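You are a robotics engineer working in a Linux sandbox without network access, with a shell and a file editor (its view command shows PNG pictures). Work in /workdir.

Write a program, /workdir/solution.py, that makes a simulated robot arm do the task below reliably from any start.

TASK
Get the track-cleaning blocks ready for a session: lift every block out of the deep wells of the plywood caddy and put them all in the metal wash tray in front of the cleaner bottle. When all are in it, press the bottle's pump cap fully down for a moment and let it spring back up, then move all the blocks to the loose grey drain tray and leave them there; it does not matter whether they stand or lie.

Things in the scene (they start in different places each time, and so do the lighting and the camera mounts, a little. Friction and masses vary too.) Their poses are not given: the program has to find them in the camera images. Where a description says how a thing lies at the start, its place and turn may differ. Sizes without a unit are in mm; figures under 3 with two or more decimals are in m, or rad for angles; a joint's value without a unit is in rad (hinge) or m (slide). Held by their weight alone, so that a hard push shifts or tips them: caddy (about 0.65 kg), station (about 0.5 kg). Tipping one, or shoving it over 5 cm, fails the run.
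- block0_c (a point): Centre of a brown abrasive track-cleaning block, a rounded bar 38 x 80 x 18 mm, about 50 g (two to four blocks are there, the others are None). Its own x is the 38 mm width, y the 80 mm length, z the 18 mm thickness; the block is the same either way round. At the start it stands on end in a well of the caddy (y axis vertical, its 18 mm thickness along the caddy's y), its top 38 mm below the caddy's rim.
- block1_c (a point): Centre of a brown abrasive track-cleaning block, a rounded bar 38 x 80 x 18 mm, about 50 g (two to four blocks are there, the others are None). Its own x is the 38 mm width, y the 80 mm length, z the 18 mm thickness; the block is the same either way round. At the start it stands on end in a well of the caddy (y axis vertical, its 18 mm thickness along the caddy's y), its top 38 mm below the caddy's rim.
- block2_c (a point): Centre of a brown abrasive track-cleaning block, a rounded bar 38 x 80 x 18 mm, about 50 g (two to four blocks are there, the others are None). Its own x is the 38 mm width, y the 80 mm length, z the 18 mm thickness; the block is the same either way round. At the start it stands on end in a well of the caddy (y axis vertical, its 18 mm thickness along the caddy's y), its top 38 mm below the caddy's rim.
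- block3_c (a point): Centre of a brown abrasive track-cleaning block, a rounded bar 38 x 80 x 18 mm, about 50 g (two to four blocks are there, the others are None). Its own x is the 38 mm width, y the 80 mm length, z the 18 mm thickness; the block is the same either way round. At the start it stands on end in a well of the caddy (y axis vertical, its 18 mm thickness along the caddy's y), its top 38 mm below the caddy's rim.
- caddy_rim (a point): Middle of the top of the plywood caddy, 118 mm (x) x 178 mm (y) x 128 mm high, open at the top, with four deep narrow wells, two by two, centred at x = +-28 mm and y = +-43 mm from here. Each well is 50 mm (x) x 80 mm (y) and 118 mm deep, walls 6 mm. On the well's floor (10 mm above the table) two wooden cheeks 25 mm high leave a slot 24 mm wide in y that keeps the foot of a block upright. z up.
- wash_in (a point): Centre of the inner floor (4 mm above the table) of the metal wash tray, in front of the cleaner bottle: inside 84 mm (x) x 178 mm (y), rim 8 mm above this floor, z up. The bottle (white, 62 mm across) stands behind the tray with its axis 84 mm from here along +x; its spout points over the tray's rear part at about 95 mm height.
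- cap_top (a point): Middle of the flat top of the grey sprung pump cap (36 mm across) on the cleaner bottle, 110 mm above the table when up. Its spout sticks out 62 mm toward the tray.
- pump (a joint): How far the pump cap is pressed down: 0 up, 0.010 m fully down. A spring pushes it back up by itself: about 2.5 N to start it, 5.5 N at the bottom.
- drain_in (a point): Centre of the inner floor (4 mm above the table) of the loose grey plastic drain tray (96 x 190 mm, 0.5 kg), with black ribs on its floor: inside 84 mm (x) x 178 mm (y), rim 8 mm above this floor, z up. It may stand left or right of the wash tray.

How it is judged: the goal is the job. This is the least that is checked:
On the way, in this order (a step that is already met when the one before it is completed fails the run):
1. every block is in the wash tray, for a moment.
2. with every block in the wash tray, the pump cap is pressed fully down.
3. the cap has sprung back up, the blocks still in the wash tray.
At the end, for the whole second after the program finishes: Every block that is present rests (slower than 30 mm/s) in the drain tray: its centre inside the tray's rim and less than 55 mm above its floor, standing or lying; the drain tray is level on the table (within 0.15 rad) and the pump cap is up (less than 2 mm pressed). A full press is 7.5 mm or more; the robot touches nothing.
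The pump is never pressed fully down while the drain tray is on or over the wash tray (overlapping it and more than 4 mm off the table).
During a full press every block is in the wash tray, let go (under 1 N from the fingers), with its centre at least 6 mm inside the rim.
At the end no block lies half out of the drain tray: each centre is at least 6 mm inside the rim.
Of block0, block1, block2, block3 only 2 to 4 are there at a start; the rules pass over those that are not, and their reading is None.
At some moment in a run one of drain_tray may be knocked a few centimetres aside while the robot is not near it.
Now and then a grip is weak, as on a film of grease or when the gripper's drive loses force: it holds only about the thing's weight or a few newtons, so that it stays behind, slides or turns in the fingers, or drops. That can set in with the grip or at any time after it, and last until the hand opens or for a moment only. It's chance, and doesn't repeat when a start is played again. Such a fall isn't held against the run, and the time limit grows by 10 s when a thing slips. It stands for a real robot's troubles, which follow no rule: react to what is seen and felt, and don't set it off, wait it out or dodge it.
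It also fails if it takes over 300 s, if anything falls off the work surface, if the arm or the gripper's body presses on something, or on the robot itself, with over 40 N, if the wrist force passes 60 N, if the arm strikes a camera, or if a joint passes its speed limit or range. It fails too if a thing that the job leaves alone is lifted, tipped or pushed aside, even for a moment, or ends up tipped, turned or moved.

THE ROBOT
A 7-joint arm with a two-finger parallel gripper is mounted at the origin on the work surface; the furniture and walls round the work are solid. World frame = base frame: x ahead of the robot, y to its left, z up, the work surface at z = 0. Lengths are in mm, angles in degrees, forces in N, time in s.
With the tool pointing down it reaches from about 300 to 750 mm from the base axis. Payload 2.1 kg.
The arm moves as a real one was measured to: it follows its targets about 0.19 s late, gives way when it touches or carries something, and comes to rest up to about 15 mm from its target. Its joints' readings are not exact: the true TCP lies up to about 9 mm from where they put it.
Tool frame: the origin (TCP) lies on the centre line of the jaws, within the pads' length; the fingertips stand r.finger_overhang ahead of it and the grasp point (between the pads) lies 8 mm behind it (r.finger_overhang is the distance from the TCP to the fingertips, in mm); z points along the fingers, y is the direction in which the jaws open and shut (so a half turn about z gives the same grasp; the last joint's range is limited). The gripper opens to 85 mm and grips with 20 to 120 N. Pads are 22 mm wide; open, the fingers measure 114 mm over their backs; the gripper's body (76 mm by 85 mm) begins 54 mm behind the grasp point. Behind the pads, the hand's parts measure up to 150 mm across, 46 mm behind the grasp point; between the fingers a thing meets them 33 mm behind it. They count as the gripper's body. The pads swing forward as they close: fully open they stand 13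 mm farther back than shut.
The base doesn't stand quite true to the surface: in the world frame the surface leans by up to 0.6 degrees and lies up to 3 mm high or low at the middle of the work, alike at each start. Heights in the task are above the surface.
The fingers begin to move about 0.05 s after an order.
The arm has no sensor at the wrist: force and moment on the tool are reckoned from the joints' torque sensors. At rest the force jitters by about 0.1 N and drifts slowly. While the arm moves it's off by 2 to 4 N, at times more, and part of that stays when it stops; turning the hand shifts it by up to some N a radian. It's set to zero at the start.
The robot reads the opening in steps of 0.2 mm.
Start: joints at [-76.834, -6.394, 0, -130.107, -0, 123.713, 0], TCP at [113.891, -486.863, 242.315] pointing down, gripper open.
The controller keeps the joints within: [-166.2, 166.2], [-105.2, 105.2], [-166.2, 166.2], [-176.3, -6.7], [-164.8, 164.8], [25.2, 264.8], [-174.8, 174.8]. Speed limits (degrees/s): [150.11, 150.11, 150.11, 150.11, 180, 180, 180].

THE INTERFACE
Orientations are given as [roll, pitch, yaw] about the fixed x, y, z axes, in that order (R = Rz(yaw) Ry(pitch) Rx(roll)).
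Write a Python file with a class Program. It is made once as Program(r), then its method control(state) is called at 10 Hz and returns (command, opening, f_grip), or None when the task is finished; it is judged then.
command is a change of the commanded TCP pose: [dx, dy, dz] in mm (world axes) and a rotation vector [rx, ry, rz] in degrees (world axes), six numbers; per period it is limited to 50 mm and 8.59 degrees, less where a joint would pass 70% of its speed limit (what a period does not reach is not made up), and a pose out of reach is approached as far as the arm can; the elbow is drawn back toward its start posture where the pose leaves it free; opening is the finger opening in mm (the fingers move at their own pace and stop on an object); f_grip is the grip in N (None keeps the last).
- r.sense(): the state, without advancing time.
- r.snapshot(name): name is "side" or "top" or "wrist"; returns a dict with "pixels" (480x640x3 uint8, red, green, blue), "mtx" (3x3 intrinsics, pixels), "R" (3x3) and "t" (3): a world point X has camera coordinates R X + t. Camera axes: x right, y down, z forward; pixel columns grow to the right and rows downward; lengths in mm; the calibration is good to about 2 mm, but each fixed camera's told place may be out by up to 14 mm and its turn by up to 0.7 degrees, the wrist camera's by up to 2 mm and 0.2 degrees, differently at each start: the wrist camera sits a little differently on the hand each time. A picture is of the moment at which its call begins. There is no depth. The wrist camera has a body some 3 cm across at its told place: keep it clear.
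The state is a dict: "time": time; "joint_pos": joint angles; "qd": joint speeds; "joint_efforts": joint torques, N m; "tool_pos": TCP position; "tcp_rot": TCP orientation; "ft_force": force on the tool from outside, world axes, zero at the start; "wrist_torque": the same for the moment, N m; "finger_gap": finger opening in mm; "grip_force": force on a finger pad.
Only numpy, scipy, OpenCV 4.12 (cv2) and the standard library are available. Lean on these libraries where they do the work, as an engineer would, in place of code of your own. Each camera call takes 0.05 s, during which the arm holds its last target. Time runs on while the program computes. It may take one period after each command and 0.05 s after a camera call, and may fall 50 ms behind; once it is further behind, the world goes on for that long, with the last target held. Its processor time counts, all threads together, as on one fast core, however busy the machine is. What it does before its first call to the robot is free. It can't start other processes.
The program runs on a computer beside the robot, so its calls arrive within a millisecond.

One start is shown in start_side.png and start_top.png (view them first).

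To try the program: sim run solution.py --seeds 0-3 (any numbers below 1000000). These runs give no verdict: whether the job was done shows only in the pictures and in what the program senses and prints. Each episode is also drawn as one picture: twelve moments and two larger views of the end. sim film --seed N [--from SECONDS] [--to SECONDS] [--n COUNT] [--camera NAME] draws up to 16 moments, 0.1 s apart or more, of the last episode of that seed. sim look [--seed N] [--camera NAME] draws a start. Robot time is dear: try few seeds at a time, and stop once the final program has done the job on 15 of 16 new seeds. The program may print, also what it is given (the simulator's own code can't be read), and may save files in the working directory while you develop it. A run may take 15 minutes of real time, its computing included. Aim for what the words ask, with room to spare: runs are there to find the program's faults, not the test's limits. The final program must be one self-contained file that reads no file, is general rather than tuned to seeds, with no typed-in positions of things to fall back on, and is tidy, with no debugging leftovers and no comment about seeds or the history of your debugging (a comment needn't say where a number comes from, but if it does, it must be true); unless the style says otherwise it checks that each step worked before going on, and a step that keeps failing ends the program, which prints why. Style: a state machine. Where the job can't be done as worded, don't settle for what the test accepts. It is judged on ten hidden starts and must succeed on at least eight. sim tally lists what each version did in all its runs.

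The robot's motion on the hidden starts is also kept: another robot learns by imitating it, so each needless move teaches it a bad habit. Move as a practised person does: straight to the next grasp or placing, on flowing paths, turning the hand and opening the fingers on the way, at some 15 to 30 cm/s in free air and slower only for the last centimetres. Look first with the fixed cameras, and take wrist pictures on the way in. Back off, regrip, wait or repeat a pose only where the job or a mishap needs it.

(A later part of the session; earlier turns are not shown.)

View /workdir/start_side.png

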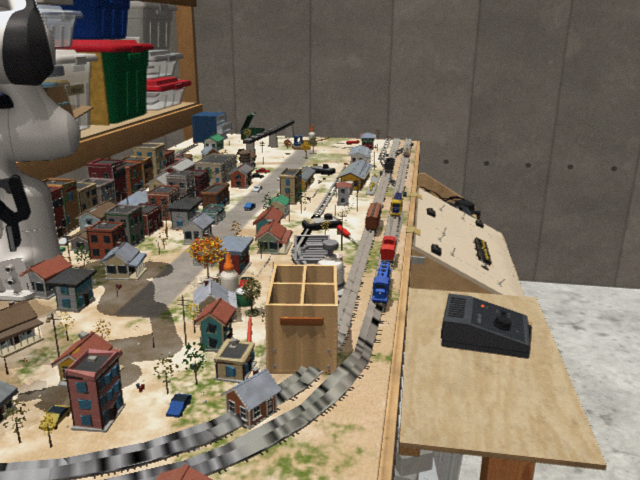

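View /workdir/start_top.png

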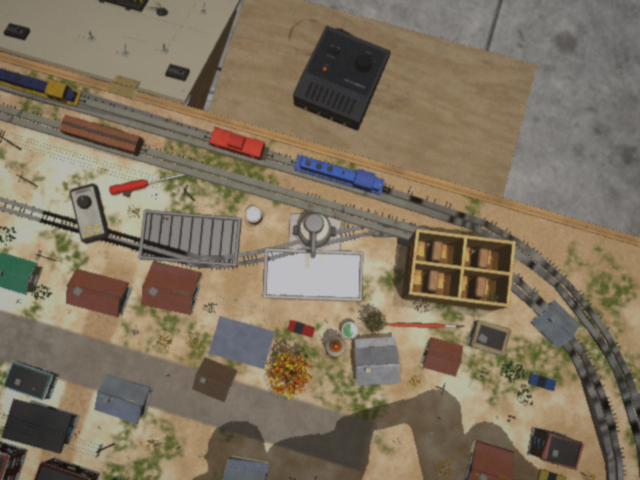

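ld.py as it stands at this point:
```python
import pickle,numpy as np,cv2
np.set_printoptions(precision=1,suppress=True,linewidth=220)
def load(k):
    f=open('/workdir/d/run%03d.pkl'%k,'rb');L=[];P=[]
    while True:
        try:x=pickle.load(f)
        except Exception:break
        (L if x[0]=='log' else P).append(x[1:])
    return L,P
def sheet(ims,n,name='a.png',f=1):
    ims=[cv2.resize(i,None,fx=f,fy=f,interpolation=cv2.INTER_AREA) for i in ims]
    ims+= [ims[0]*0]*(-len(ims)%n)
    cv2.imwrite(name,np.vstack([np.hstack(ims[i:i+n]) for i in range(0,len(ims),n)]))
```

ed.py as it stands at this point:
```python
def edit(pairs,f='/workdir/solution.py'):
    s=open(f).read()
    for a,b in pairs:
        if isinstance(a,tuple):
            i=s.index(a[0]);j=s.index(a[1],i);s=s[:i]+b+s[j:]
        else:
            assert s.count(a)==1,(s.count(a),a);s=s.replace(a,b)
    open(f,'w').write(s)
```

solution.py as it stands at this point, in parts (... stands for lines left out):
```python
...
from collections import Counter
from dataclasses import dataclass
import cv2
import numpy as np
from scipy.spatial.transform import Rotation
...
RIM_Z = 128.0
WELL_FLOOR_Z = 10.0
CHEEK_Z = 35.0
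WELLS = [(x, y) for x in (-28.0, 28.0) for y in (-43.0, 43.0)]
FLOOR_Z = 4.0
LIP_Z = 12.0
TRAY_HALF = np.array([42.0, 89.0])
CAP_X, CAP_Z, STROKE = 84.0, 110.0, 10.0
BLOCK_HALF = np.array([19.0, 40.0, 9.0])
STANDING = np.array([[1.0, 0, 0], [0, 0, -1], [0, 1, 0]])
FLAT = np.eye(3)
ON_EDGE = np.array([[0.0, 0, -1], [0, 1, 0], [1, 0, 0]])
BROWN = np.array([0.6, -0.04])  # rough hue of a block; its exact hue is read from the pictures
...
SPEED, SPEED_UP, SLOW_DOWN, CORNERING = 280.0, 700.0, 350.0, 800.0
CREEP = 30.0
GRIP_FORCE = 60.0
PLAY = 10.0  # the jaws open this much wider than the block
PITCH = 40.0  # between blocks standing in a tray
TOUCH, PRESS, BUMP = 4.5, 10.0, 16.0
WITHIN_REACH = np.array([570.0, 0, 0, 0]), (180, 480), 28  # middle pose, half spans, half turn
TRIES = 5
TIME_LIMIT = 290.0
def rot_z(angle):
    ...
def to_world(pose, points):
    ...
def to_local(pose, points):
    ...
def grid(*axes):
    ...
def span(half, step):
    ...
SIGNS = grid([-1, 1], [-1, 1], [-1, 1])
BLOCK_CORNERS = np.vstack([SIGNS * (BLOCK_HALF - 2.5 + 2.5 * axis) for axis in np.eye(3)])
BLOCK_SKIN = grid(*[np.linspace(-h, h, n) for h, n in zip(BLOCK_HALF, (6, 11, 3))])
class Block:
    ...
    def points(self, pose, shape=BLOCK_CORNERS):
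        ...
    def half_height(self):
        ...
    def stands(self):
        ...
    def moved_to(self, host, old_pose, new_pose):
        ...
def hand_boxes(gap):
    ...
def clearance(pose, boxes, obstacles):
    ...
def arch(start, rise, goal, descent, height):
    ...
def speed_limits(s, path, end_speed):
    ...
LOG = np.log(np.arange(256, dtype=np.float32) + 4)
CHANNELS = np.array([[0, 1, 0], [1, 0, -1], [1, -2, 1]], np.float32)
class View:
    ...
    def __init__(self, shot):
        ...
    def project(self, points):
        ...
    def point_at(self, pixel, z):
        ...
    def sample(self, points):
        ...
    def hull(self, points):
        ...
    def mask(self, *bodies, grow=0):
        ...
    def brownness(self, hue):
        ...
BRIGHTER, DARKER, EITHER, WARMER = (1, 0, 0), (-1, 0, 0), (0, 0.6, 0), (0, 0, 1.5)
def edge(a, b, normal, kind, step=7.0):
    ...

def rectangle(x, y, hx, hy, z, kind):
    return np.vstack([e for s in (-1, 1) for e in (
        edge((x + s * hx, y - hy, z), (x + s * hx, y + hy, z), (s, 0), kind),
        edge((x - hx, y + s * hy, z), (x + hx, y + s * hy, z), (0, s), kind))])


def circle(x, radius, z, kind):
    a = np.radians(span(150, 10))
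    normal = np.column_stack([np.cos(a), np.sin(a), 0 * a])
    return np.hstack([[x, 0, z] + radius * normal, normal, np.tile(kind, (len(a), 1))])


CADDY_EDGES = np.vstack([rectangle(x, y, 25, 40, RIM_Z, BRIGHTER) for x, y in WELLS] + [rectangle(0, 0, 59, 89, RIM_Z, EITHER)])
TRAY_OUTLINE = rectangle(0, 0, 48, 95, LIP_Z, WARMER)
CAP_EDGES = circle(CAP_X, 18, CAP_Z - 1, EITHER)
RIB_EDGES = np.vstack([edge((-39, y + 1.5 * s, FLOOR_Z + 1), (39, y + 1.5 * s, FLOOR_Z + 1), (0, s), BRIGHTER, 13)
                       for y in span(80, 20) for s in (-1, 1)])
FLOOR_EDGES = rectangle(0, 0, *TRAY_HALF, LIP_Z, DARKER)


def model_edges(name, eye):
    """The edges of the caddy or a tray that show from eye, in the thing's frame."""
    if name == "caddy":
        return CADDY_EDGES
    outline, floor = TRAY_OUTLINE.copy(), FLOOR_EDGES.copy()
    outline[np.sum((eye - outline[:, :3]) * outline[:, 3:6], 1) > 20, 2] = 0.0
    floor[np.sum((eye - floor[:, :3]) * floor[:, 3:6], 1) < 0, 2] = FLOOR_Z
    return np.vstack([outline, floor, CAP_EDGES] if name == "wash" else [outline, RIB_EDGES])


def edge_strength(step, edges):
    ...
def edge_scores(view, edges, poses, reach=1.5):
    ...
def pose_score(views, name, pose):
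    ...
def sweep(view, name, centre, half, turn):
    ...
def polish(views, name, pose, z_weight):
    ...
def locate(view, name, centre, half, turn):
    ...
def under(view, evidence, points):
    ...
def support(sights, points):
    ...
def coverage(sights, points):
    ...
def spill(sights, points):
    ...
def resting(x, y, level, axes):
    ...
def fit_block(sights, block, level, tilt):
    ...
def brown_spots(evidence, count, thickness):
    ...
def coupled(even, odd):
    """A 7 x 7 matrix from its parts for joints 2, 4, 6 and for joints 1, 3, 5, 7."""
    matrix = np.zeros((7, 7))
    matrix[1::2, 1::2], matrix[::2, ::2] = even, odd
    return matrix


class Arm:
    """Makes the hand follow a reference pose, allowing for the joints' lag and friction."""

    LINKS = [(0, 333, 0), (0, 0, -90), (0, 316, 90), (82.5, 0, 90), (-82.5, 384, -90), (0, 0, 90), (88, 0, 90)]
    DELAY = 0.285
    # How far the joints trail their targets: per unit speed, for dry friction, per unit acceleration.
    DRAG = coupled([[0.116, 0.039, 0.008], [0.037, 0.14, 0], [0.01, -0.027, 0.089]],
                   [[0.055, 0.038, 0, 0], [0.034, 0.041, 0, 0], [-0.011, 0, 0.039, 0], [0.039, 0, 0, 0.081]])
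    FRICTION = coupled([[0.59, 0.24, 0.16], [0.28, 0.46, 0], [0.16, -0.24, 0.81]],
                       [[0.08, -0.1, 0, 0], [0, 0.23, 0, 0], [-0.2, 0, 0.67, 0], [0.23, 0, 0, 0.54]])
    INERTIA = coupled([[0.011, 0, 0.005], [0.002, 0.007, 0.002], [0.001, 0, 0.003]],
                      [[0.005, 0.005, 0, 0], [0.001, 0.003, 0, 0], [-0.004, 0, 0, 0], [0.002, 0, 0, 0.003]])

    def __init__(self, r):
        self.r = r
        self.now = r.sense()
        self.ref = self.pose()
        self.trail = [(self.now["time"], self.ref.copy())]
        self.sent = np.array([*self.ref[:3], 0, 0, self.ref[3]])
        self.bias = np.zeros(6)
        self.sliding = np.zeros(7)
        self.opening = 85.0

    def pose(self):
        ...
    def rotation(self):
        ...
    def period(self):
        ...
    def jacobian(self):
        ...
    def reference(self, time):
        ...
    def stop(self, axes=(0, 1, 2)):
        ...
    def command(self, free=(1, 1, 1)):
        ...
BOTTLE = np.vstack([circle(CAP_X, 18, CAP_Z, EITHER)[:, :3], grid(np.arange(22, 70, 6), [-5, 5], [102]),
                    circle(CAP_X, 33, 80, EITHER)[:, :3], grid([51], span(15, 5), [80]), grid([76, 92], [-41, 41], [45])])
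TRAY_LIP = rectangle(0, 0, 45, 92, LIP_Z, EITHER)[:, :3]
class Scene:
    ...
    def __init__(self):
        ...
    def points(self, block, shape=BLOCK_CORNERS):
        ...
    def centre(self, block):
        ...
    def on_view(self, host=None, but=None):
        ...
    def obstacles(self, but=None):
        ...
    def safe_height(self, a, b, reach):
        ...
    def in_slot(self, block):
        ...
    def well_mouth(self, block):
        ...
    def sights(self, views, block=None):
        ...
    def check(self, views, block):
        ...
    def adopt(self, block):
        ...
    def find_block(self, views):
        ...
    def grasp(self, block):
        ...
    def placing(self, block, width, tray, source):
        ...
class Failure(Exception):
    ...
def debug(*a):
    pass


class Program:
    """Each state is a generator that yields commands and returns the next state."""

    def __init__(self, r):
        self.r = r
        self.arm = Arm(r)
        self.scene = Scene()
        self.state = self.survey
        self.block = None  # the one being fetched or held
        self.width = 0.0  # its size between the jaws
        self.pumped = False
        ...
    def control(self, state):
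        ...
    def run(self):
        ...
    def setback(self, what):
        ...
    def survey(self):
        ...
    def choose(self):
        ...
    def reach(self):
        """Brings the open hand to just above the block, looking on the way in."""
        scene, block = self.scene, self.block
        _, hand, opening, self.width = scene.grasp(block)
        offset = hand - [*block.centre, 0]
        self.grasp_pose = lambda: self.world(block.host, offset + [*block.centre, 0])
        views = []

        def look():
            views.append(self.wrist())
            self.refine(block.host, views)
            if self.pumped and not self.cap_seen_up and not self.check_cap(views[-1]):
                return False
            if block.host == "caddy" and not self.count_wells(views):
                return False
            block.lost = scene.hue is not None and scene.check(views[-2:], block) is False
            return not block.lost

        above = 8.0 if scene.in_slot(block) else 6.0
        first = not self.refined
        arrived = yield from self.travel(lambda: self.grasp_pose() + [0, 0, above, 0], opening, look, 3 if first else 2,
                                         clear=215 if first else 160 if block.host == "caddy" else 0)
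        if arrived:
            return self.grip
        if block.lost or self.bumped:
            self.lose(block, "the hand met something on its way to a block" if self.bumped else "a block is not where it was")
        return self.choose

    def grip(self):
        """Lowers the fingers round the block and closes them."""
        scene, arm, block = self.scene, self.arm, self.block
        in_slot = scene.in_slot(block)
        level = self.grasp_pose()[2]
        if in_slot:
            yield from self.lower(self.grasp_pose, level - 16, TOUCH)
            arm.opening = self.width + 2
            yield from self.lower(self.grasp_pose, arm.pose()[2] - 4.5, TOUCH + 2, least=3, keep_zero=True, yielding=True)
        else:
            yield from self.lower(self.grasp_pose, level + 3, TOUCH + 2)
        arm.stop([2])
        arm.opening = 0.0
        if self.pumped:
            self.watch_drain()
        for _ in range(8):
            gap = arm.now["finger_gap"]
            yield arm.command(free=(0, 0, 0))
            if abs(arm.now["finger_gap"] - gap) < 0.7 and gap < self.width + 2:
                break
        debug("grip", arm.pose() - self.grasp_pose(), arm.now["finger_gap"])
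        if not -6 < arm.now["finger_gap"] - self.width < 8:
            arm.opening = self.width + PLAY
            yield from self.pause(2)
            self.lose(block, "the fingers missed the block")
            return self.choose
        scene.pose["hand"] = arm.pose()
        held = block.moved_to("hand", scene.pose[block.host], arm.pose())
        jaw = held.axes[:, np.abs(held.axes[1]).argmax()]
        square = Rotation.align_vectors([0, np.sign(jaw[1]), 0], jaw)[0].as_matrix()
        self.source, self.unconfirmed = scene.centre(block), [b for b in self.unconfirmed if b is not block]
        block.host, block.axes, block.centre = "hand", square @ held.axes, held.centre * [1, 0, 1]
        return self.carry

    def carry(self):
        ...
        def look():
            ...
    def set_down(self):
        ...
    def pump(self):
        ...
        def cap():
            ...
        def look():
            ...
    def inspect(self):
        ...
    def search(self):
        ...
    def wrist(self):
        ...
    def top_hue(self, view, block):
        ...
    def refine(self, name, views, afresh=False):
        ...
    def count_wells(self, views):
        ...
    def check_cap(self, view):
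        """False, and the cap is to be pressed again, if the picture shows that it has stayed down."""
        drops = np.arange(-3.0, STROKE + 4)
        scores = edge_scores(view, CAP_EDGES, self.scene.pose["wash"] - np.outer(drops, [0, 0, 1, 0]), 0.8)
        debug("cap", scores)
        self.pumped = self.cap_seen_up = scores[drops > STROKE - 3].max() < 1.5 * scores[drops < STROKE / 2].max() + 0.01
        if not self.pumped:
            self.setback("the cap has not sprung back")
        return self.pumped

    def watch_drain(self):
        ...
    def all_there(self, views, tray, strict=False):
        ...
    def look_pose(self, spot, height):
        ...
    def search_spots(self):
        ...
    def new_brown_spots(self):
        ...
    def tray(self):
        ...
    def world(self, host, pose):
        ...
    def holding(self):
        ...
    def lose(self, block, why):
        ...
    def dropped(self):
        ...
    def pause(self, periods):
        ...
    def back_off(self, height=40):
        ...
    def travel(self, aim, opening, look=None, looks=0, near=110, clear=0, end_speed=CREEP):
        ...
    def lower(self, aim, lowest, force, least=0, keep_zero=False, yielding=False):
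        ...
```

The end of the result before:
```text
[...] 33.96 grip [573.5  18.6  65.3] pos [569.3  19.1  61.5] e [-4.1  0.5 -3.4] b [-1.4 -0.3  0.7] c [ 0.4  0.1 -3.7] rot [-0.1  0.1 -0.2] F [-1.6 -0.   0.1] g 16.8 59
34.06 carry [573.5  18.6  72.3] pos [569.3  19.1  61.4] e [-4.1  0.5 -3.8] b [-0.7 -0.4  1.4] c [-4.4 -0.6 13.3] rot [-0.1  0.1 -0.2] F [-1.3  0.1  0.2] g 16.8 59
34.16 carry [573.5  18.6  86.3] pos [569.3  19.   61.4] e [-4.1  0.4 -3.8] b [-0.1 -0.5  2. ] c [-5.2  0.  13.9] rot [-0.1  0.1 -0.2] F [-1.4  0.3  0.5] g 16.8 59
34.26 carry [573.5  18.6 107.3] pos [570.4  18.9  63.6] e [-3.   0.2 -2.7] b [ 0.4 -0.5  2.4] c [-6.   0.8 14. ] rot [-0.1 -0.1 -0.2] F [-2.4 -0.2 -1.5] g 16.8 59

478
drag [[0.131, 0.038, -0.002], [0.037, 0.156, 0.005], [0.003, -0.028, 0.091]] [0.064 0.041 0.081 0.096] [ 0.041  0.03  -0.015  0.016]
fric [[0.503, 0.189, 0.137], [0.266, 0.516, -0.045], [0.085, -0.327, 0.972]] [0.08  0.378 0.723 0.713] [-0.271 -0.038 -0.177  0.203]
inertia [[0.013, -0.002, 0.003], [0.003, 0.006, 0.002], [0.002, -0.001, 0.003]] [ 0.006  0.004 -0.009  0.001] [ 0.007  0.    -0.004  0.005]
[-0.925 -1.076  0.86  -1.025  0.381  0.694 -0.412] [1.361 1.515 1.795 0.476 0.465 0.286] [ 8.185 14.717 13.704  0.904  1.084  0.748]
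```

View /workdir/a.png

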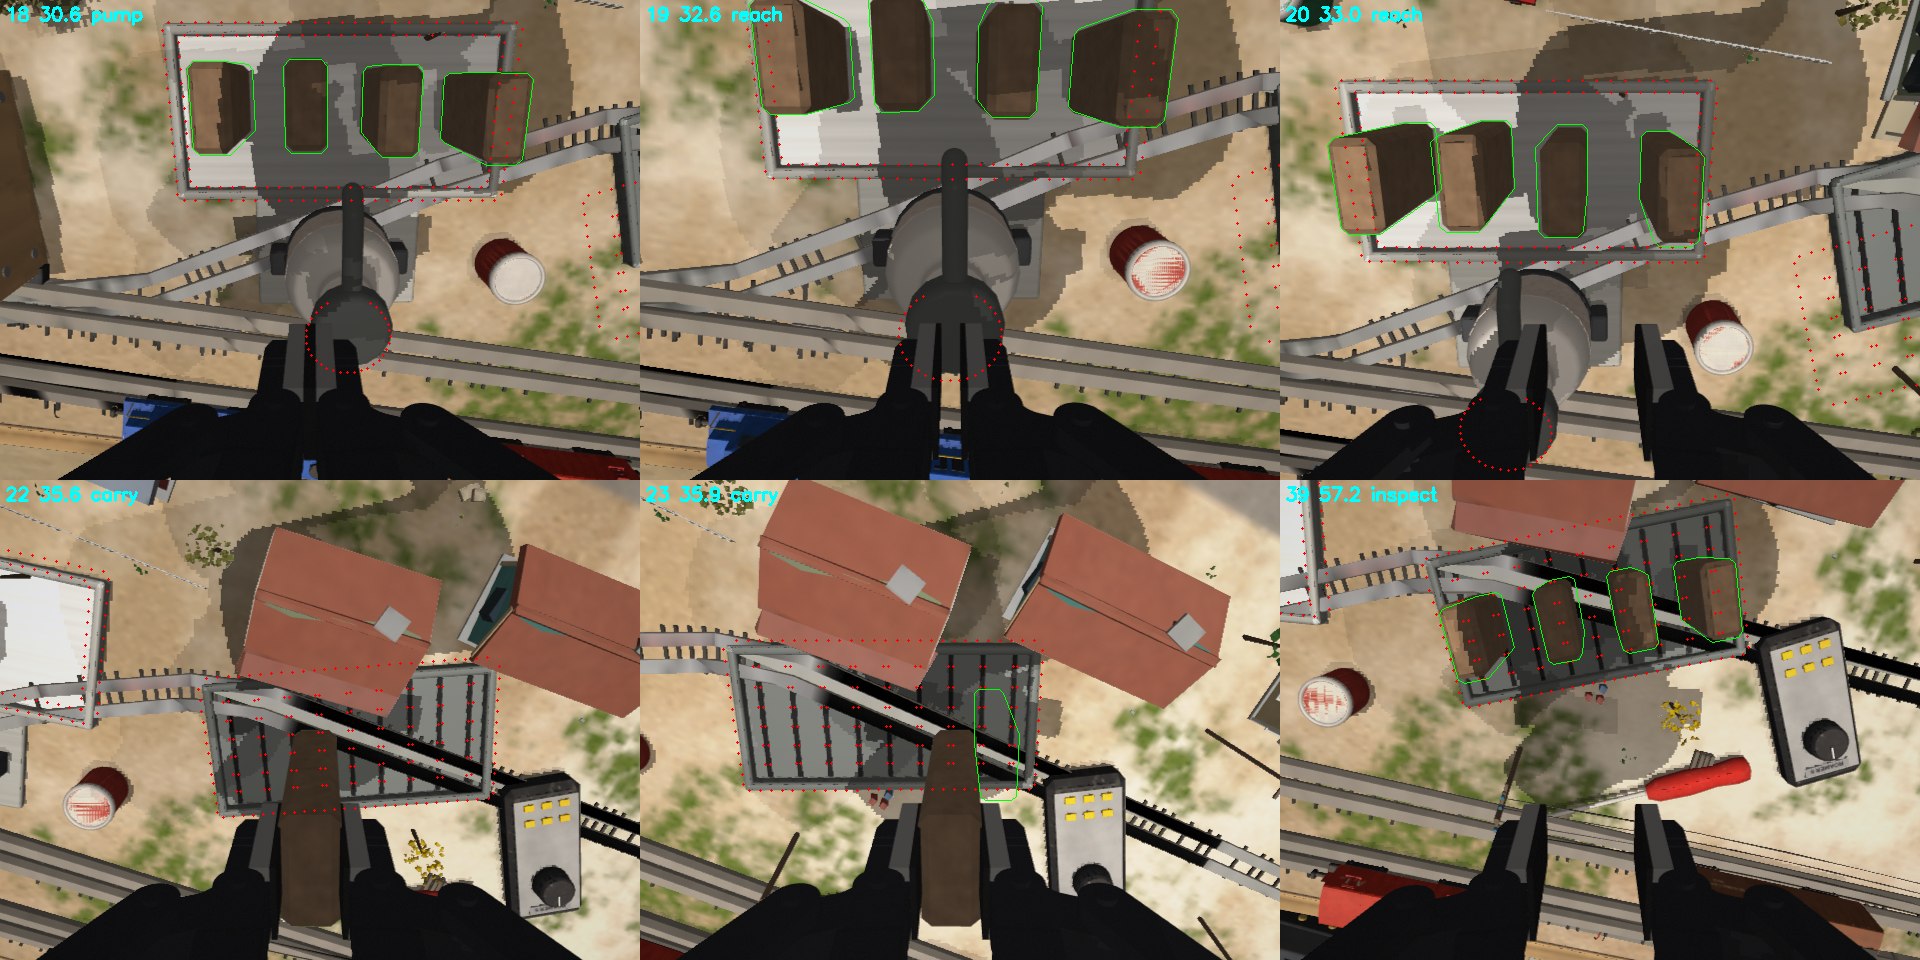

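```bash
cd /workdir; cat > t5.py <<'E'
from ld import *
from solution import *
np.set_printoptions(precision=2)
for k,ids in ((2,(4,18,19)),(3,(4,8,12,18,19,24,29))):
  L,P=load(k)
  for i in ids:
    v=View(P[i][2]);pose=P[i+1][3]['wash'];eye=to_local(pose,v.eye)
    a=np.radians(np.arange(0,360,6.));n=np.c_[np.cos(a),np.sin(a),0*a];E=np.c_[[84,0,110]+18*n,n,np.tile(BRIGHTER,(60,1))]
    d=eye[:2]-[84,0];f=n[:,:2]@d/np.linalg.norm(d);dr=np.arange(-4,22.)
    out=[]
    for m in ((f>.3)&(n[:,0]>-.93),f<-.3):
        s=edge_scores(v,E[m],pose-np.outer(dr,[0,0,1,0]),.8);out+=[dr[s.argmax()],s.max().round(2)]
    print(k,i,eye,out)
E
python3 t5.py
```

```text
2 4 [-90.88 -33.26 362.51] [np.float64(19.0), np.float64(0.27), np.float64(-2.0), np.float64(0.09)]
2 18 [-30.89  -0.93 303.92] [np.float64(17.0), np.float64(0.41), np.float64(16.0), np.float64(-0.0)]
2 19 [ -7.13   3.29 273.01] [np.float64(16.0), np.float64(0.56), np.float64(6.0), np.float64(0.41)]
3 4 [-90.83 -32.11 370.33] [np.float64(17.0), np.float64(0.26), np.float64(2.0), np.float64(0.0)]
3 8 [-65.84 -58.08 374.72] [np.float64(14.0), np.float64(0.72), np.float64(1.0), np.float64(0.09)]
3 12 [ -85.54 -114.75  374.22] [np.float64(14.0), np.float64(0.52), np.float64(1.0), np.float64(0.1)]
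3 18 [-23.22 -14.27 298.71] [np.float64(18.0), np.float64(0.37), np.float64(4.0), np.float64(0.2)]
3 19 [ -3.36   2.08 263.54] [np.float64(15.0), np.float64(0.55), np.float64(5.0), np.float64(0.07)]
3 24 [-90.77 110.16 278.04] [np.float64(11.0), np.float64(0.2), np.float64(21.0), np.float64(0.04)]
3 29 [-85.07  85.62 279.14] [np.float64(15.0), np.float64(0.27), np.float64(19.0), np.float64(0.04)]
```

```bash
cd /workdir; python3 - <<'E'
from ed import edit
edit([
(("def circle(","CADDY_EDGES ="),'''def about_bottle(radius, z, angles, kind=EITHER):
    """An arc about the bottle's axis in the wash tray's frame; the spout is at 180 degrees."""
    a = np.radians(angles)
    normal = np.column_stack([np.cos(a), np.sin(a), 0 * a])
    return np.hstack([[CAP_X, 0, z] + radius * normal, normal, np.tile(kind, (len(a), 1))])


'''),
("CAP_EDGES = circle(CAP_X, 18, CAP_Z - 1, EITHER)\n","CAP_BACK = about_bottle(18, CAP_Z - 1, span(80, 10))\nCAP_SKIRT = about_bottle(18, CAP_Z - 14, np.r_[110:160:6, 202:252:6], BRIGHTER)\n"),
("floor, CAP_EDGES]","floor, CAP_BACK, CAP_SKIRT]"),
(("BOTTLE =","TRAY_LIP"),'''BOTTLE = np.vstack([about_bottle(18, CAP_Z, span(180, 20))[:, :3], about_bottle(33, 80, span(180, 12))[:, :3],
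                    grid(np.arange(22, 70, 6), [-5, 5], [102]), grid([76, 92], [-41, 41], [45])])
'''),
("drops = np.arange(-3.0, STROKE + 4)","drops = np.arange(-4.0, STROKE + 6)"),
("view, CAP_EDGES, self","view, CAP_SKIRT, self"),
('debug("cap", scores)','debug("cap", drops[scores.argmax()], scores.max())'),
("scores[drops > STROKE - 3].max() < 1.5 * scores[drops < STROKE / 2].max() + 0.01","scores[drops > 7].max() < scores[drops <= 7].max() + 0.15"),
("level + 3, TOUCH + 2","level + 5, TOUCH + 2"),
("above = 8.0 if scene.in_slot(block) else 6.0","above = 8.0 if scene.in_slot(block) else 4.0"),
(("    DRAG = coupled","    def __init__(self, r):\n        self.r = r\n        self.now"),'''    DRAG = coupled([[0.131, 0.038, 0], [0.037, 0.156, 0], [0, -0.028, 0.091]],
                   [[0.064, 0.041, 0, 0], [0.03, 0.041, 0, 0], [-0.015, 0, 0.06, 0], [0.016, 0, 0, 0.09]])
    FRICTION = coupled([[0.5, 0.19, 0.14], [0.27, 0.52, -0.04], [0.09, -0.32, 0.95]],
                       [[0.08, -0.2, 0, 0], [0, 0.33, 0, 0], [-0.18, 0, 0.7, 0], [0.2, 0, 0, 0.68]])
    INERTIA = coupled([[0.013, -0.002, 0.003], [0.003, 0.006, 0.002], [0.002, -0.001, 0.003]],
                      [[0.006, 0.007, 0, 0], [0, 0.004, 0, 0], [-0.004, 0, 0, 0], [0.004, 0, 0, 0.002]])

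'''),
])
E
cat > go.sh <<'E'
#!/bin/bash
# usage: go.sh seeds [inject]
cd /workdir; python3 mk.py $2; sim run dev.py --seeds $1 > out.txt; cat out.txt >> all.txt
grep -v -E "state |refine |check |placing|top drain| caddy \[| wash \[| drain \[|drawn" out.txt
E
chmod +x go.sh; ./go.sh 0-3
```

```text
seed 0: ran (45.78 s, 0.07 s of it while the program computed)
  peaks (forces smoothed over 0.04 s; joint_speed as a share of its limit): {'wrist_N': 10.45, 'joint_speed': 0.36}
  printed:
    record 6
      0.1 [ 0.61 -0.04  0.6  -0.04  0.6  -0.04  0.83 -0.12] 3
      3.5 hue [ 0.47 -0.04]
      5.4 grip [ 2.3  -1.19 -6.09 -0.44] 15.94
      8.9 set [0.94 0.29 1.96 0.34] True
      12.6 grip [ 1.64  0.18 -4.79 -0.2 ] 15.73
      15.9 set [1.33 0.07 0.91 0.11] True
      19.7 grip [ 1.6   0.13 -5.7  -0.09] 15.73
      23.1 set [0.8  0.1  1.16 0.03] True
      25.8 press True 8.29 [-1.05  0.26 -8.29 -0.07]
      26.3 cap 3.00 0.26
      27.7 grip [-1.67  0.06 -0.78  0.11] 16.56
      30.8 set [0.55 0.1  2.05 0.14] True
      33.6 grip [-1.2  -0.54 -3.15 -0.06] 16.56
      36.7 set [ 0.44 -0.05  1.77  0.16] True
      39.6 grip [-0.84 -0.51 -2.62 -0.01] 16.97
      42.8 set [ 0.49 -0.09  1.52  0.25] True
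    Done: all 3 blocks are washed and in the drain tray.
seed 1: ran (35.71 s, 0.61 s of it while the program computed)
  peaks (forces smoothed over 0.04 s; joint_speed as a share of its limit): {'wrist_N': 13.18, 'joint_speed': 0.38}
  printed:
    record 5
      0.1 [ 0.7  -0.07  0.87 -0.28  0.7  -0.07  0.86 -0.27] 2
      2.5 hue [ 0.61 -0.07]
      4.5 grip [ 0.31 -0.76  3.24 -0.48] 0.00
    4.7 s: the fingers missed the block
      9.5 grip [ 0.72 -0.53 -4.48  0.54] 15.73
      13.3 set [ 0.56 -0.63 -1.04 -0.15] True
      17.2 grip [ 2.01 -0.6  -4.61  0.08] 15.73
    19.1 s: a block has moved in the wash tray
      21.4 found 0.93 [ 690.57 -359.76    9.93] [0. 0. 1.] 1.07 0.00 0.92 0.08
      21.4 found 20.93 [ 697.33 -334.95   39.93] [1. 0. 0.] 1.04 0.00 0.91 0.09
      21.4 found 0.93 [ 687.89 -336.35   40.93] [0. 1. 0.] 0.94 0.00 0.89 0.09
      21.4 found 20.93 [ 690.74 -342.88   29.93] [0. 0. 1.] 0.65 0.00 1.00 0.11
      21.4 found 0.93 [ 707.16 -346.82   19.93] [1. 0. 0.] 0.63 0.00 1.00 0.10
      21.5 spots
      23.1 found 0.93 [837.59 234.42  40.93] [0. 1. 0.] 95.77 0.05 0.81 0.00
      23.1 found 20.93 [828.32 247.19  39.93] [1. 0. 0.] 77.70 0.05 0.80 0.02
      23.1 found 20.93 [819.97 228.04  60.93] [0. 1. 0.] 77.11 0.06 0.81 0.02
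      23.1 found 0.93 [844.94 259.57  19.93] [1. 0. 0.] 71.74 0.06 0.78 0.02
      23.1 found 0.93 [ 687.27 -357.37   40.93] [0. 1. 0.] 37.74 0.03 0.82 0.20
      23.2 spots
      25.9 found 20.93 [538.16 -62.52  29.93] [0. 0. 1.] 284.73 0.02 0.91 0.04
      25.9 found 20.93 [540.21 -11.87  29.93] [0. 0. 1.] 278.80 0.02 0.88 0.05
      25.9 found 0.93 [539.92 -20.29  27.3 ] [0.11 0.44 0.89] 279.14 0.03 0.90 0.03
      25.9 found 0.93 [538.63 -74.01   9.93] [0. 0. 1.] 259.71 0.02 0.88 0.05
      25.9 found 0.93 [548.06 -13.58  19.93] [1. 0. 0.] 252.33 0.05 0.74 0.05
      25.9 spots [556.26 -12.1   20.  ]
      28.5 found 0.93 [556.45 -17.33  41.83] [0.06 1.   0.  ] -1772.80 1.04 0.28 0.00
      28.5 found 0.93 [557.03 -17.84  41.85] [0.05 1.   0.03] -1755.69 1.03 0.28 0.00
      28.5 found 20.93 [555.04 -15.42  61.38] [0.02 1.   0.01] -2316.62 1.03 0.24 0.01
      28.5 found 20.93 [557.47 -13.    62.14] [ 0.07  1.   -0.02] -2274.19 1.04 0.25 0.00
      28.5 found 0.93 [577.13 -18.37  19.93] [1. 0. 0.] -3707.37 1.03 0.19 0.00
      31.3 found 0.93 [ 672.37 -532.11   21.01] [ 0.95  0.   -0.31] 10.19 0.89 0.52 0.14
      31.3 found 0.93 [ 671.21 -528.1    24.82] [ 0.94  0.1  -0.33] -3.05 0.92 0.52 0.13
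      31.3 found 0.93 [ 671.33 -528.72   25.09] [ 0.93  0.11 -0.35] -3.57 0.92 0.52 0.13
      31.3 found 20.93 [ 664.57 -521.41   42.55] [ 0.95  0.04 -0.31] -94.64 0.88 0.50 0.13
      31.3 found 20.93 [ 665.59 -521.83   41.36] [ 0.94 -0.01 -0.34] -84.16 0.88 0.50 0.12
      31.4 spots [556.26 -12.1   20.  ]
      34.4 found 0.93 [559.06 -14.03  42.45] [ 0.1   0.99 -0.  ] -1686.73 1.02 0.29 0.00
      34.4 found 0.93 [558.08 -16.44  41.8 ] [0.05 1.   0.02] -1740.83 1.04 0.29 0.00
      34.4 found 20.93 [555.99 -15.06  60.93] [0. 1. 0.] -2346.91 1.03 0.25 0.00
      34.4 found 20.93 [556.96 -12.74  62.12] [ 0.07  1.   -0.02] -2243.69 1.04 0.26 0.00
      34.4 found 0.93 [577.22 -19.45  19.93] [1. 0. 0.] -3579.95 1.02 0.21 0.00
    Stopped: a block is nowhere to be seen
seed 2: ran (33.1 s, 0.05 s of it while the program computed)
  peaks (forces smoothed over 0.04 s; joint_speed as a share of its limit): {'wrist_N': 10.9, 'joint_speed': 0.34}
  printed:
    record 7
      0.1 [ 0.84 -0.21  0.9  -0.2   0.64 -0.05  0.64 -0.05] 2
      3.6 hue [ 0.53 -0.05]
      5.5 grip [ 2.14 -1.34 -4.35 -0.38] 15.94
      8.8 set [ 1.35 -1.26  1.05  0.09] True
      12.6 grip [ 2.2   0.23 -6.41 -0.14] 15.94
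      15.8 set [ 1.   -0.02  1.54 -0.01] True
      18.5 press True 7.18 [-1.48  0.59 -7.18 -0.02]
      18.9 cap 12.00 0.37
      20.2 grip [-3.38 -0.02 -1.6  -0.26] 16.77
      23.9 set [1.03 0.3  1.67 0.17] True
      27.0 grip [-0.47 -0.75 -1.46  0.12] 16.97
      30.2 set [0.47 0.01 2.25 0.3 ] True
    Done: all 2 blocks are washed and in the drain tray.
seed 3: ran (35.72 s, 1.57 s of it while the program computed)
  peaks (forces smoothed over 0.04 s; joint_speed as a share of its limit): {'wrist_N': 33.83, 'joint_speed': 0.43}
  printed:
    record 4
      0.1 [ 0.59 -0.01  0.59 -0.01  0.74 -0.13  0.74 -0.17] 2
      2.4 hue [ 0.6 -0.2]
      2.4 RECOUNT True [ 30.  -46.2  50. ]
      2.4 RECOUNT True [29.  45.4 50. ]
      4.2 grip [ 0.62 -4.27 36.87 -0.31] 0.00
    4.3 s: the fingers missed the block
      7.0 found 129.58 [ 601.95 -324.45  148.58] [1. 0. 0.] 11708.54 0.98 0.97 0.59
      7.0 found 129.58 [ 604.67 -362.41  148.58] [1. 0. 0.] 11624.00 0.92 0.99 0.52
      7.0 found 129.58 [ 602.73 -327.1   150.08] [-0.69 -0.07  0.72] 11256.52 0.98 0.97 0.70
      7.0 found 23.11 [ 655.57 -292.09   32.11] [0. 0. 1.] 8228.25 1.01 0.97 0.54
      7.0 found 23.11 [ 660.68 -345.07   32.11] [0. 0. 1.] 7957.20 0.93 0.97 0.63
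      7.0 spots
      9.1 found 36.29 [ 553.33 -335.85   45.29] [0. 0. 1.] 7512.57 1.02 0.95 0.50
      9.1 found 36.29 [ 553.15 -336.53   45.29] [0. 0. 1.] 7505.27 1.03 0.95 0.51
      9.1 found 36.29 [ 553.   -257.34   60.91] [ 0.24 -0.33  0.91] 7382.51 1.03 0.92 0.51
      9.1 found 36.29 [ 552.26 -257.72   66.36] [0.85 0.29 0.43] 7822.96 1.03 0.94 0.44
      9.1 found 36.29 [ 539.71 -259.64   79.64] [0.33 0.94 0.02] 7052.70 1.03 0.95 0.41
      9.2 found 129.29 [ 607.4  -337.67  148.29] [1. 0. 0.] 11480.78 1.02 0.98 0.63
      9.2 found 129.29 [ 606.8  -322.52  148.29] [1. 0. 0.] 11454.92 1.02 0.97 0.62
      9.2 found 129.29 [ 604.41 -315.67  138.29] [0. 0. 1.] 11131.59 1.02 0.98 0.61
      9.2 found 23.11 [ 649.77 -361.93   32.11] [0. 0. 1.] 7969.45 1.03 0.98 0.66
      9.2 found 23.11 [ 651.27 -373.46   42.11] [1. 0. 0.] 7836.59 1.03 0.99 0.69
      9.3 spots
      12.2 found 23.02 [ 634.08 -285.71   45.11] [-0.1  -0.32  0.94] 5127.22 0.63 0.89 0.40
      12.2 found 129.29 [ 593.8  -238.19  149.63] [ 0.97 -0.01  0.23] 4651.26 0.53 0.83 0.36
      12.2 found 23.02 [ 618.59 -262.59   65.43] [0.45 0.82 0.36] 5422.00 0.63 0.88 0.33
      12.2 found 3.02 [ 640.14 -292.33   28.38] [-0.09 -0.42  0.9 ] 4950.22 0.67 0.88 0.42
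      12.2 found 23.02 [ 629.16 -280.14   62.17] [ 0.38  0.73 -0.57] 5347.53 0.61 0.88 0.33
      12.2 adopted table [ 618.59 -262.59   64.41] [0.45 0.82 0.36]
      15.0 grip [ 2.35 -8.47 36.35 -0.15] 0.00
    15.2 s: the fingers missed the block
      17.9 found 130.22 [ 592.6  -398.29  139.22] [0. 0. 1.] 17780.12 1.02 0.86 0.28
      17.9 found 130.22 [ 592.56 -398.29  139.22] [0. 0. 1.] 17775.47 1.02 0.86 0.28
      17.9 found 130.22 [ 592.82 -398.35  139.22] [0. 0. 1.] 17763.02 1.02 0.86 0.28
      17.9 found 130.22 [ 564.24 -399.88  139.22] [0. 0. 1.] 16317.14 0.98 0.81 0.46
      17.9 found 130.22 [ 587.01 -390.17  155.39] [ 0.54 -0.24 -0.81] 17747.70 1.01 0.83 0.31
      18.1 found 130.22 [ 590.46 -317.19  139.22] [0. 0. 1.] 12541.99 0.96 0.83 0.43
      18.1 found 130.22 [ 600.   -314.94  139.22] [0. 0. 1.] 12511.75 0.94 0.84 0.42
      18.1 found 130.22 [ 611.01 -326.41  139.22] [0. 0. 1.] 12383.25 0.96 0.83 0.23
      18.1 found 130.22 [ 611.2  -327.38  139.22] [0. 0. 1.] 12351.61 0.96 0.82 0.22
      18.1 found 130.22 [ 609.49 -324.21  155.94] [0.95 0.16 0.27] 12281.50 0.91 0.88 0.24
      18.1 adopted table [ 611.2  -327.38  138.2 ] [0. 0. 1.]
      21.1 grip [ 0.36  1.51 -0.66 -1.  ] 0.00
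    21.3 s: the fingers missed the block
      25.0 found 130.13 [ 592.85 -322.3   139.13] [0. 0. 1.] 14071.59 0.97 0.87 0.44
      25.0 found 130.13 [ 592.15 -320.61  139.13] [0. 0. 1.] 14044.97 0.95 0.87 0.46
      25.0 found 130.13 [ 611.41 -324.08  139.13] [0. 0. 1.] 13735.02 0.90 0.89 0.31
      25.0 found 130.13 [ 610.24 -323.64  139.13] [0. 0. 1.] 13658.93 0.91 0.89 0.34
      25.0 found 130.13 [ 610.18 -295.92  139.13] [0. 0. 1.] 13396.84 0.71 0.96 0.34
      28.0 grip [-0.63  0.34 -1.06 -1.2 ] 0.00
    28.2 s: the fingers missed the block
      31.8 found 130.51 [ 602.64 -319.12  139.51] [0. 0. 1.] 14444.21 0.97 0.88 0.37
      31.8 found 130.51 [ 602.1  -320.38  139.51] [0. 0. 1.] 14435.59 0.97 0.88 0.38
      31.8 found 130.51 [ 603.38 -319.26  139.51] [0. 0. 1.] 14427.74 0.97 0.88 0.37
      31.8 found 130.51 [ 601.98 -320.19  139.51] [0. 0. 1.] 14410.12 0.96 0.88 0.39
      31.8 found 130.51 [ 592.47 -320.27  139.51] [0. 0. 1.] 14260.20 0.96 0.87 0.46
      34.2 grip [-1.26 -1.27 -1.03 -1.14] 0.00
    34.4 s: the fingers missed the block
    Stopped: the fingers missed the block, 5 times
4 run
```

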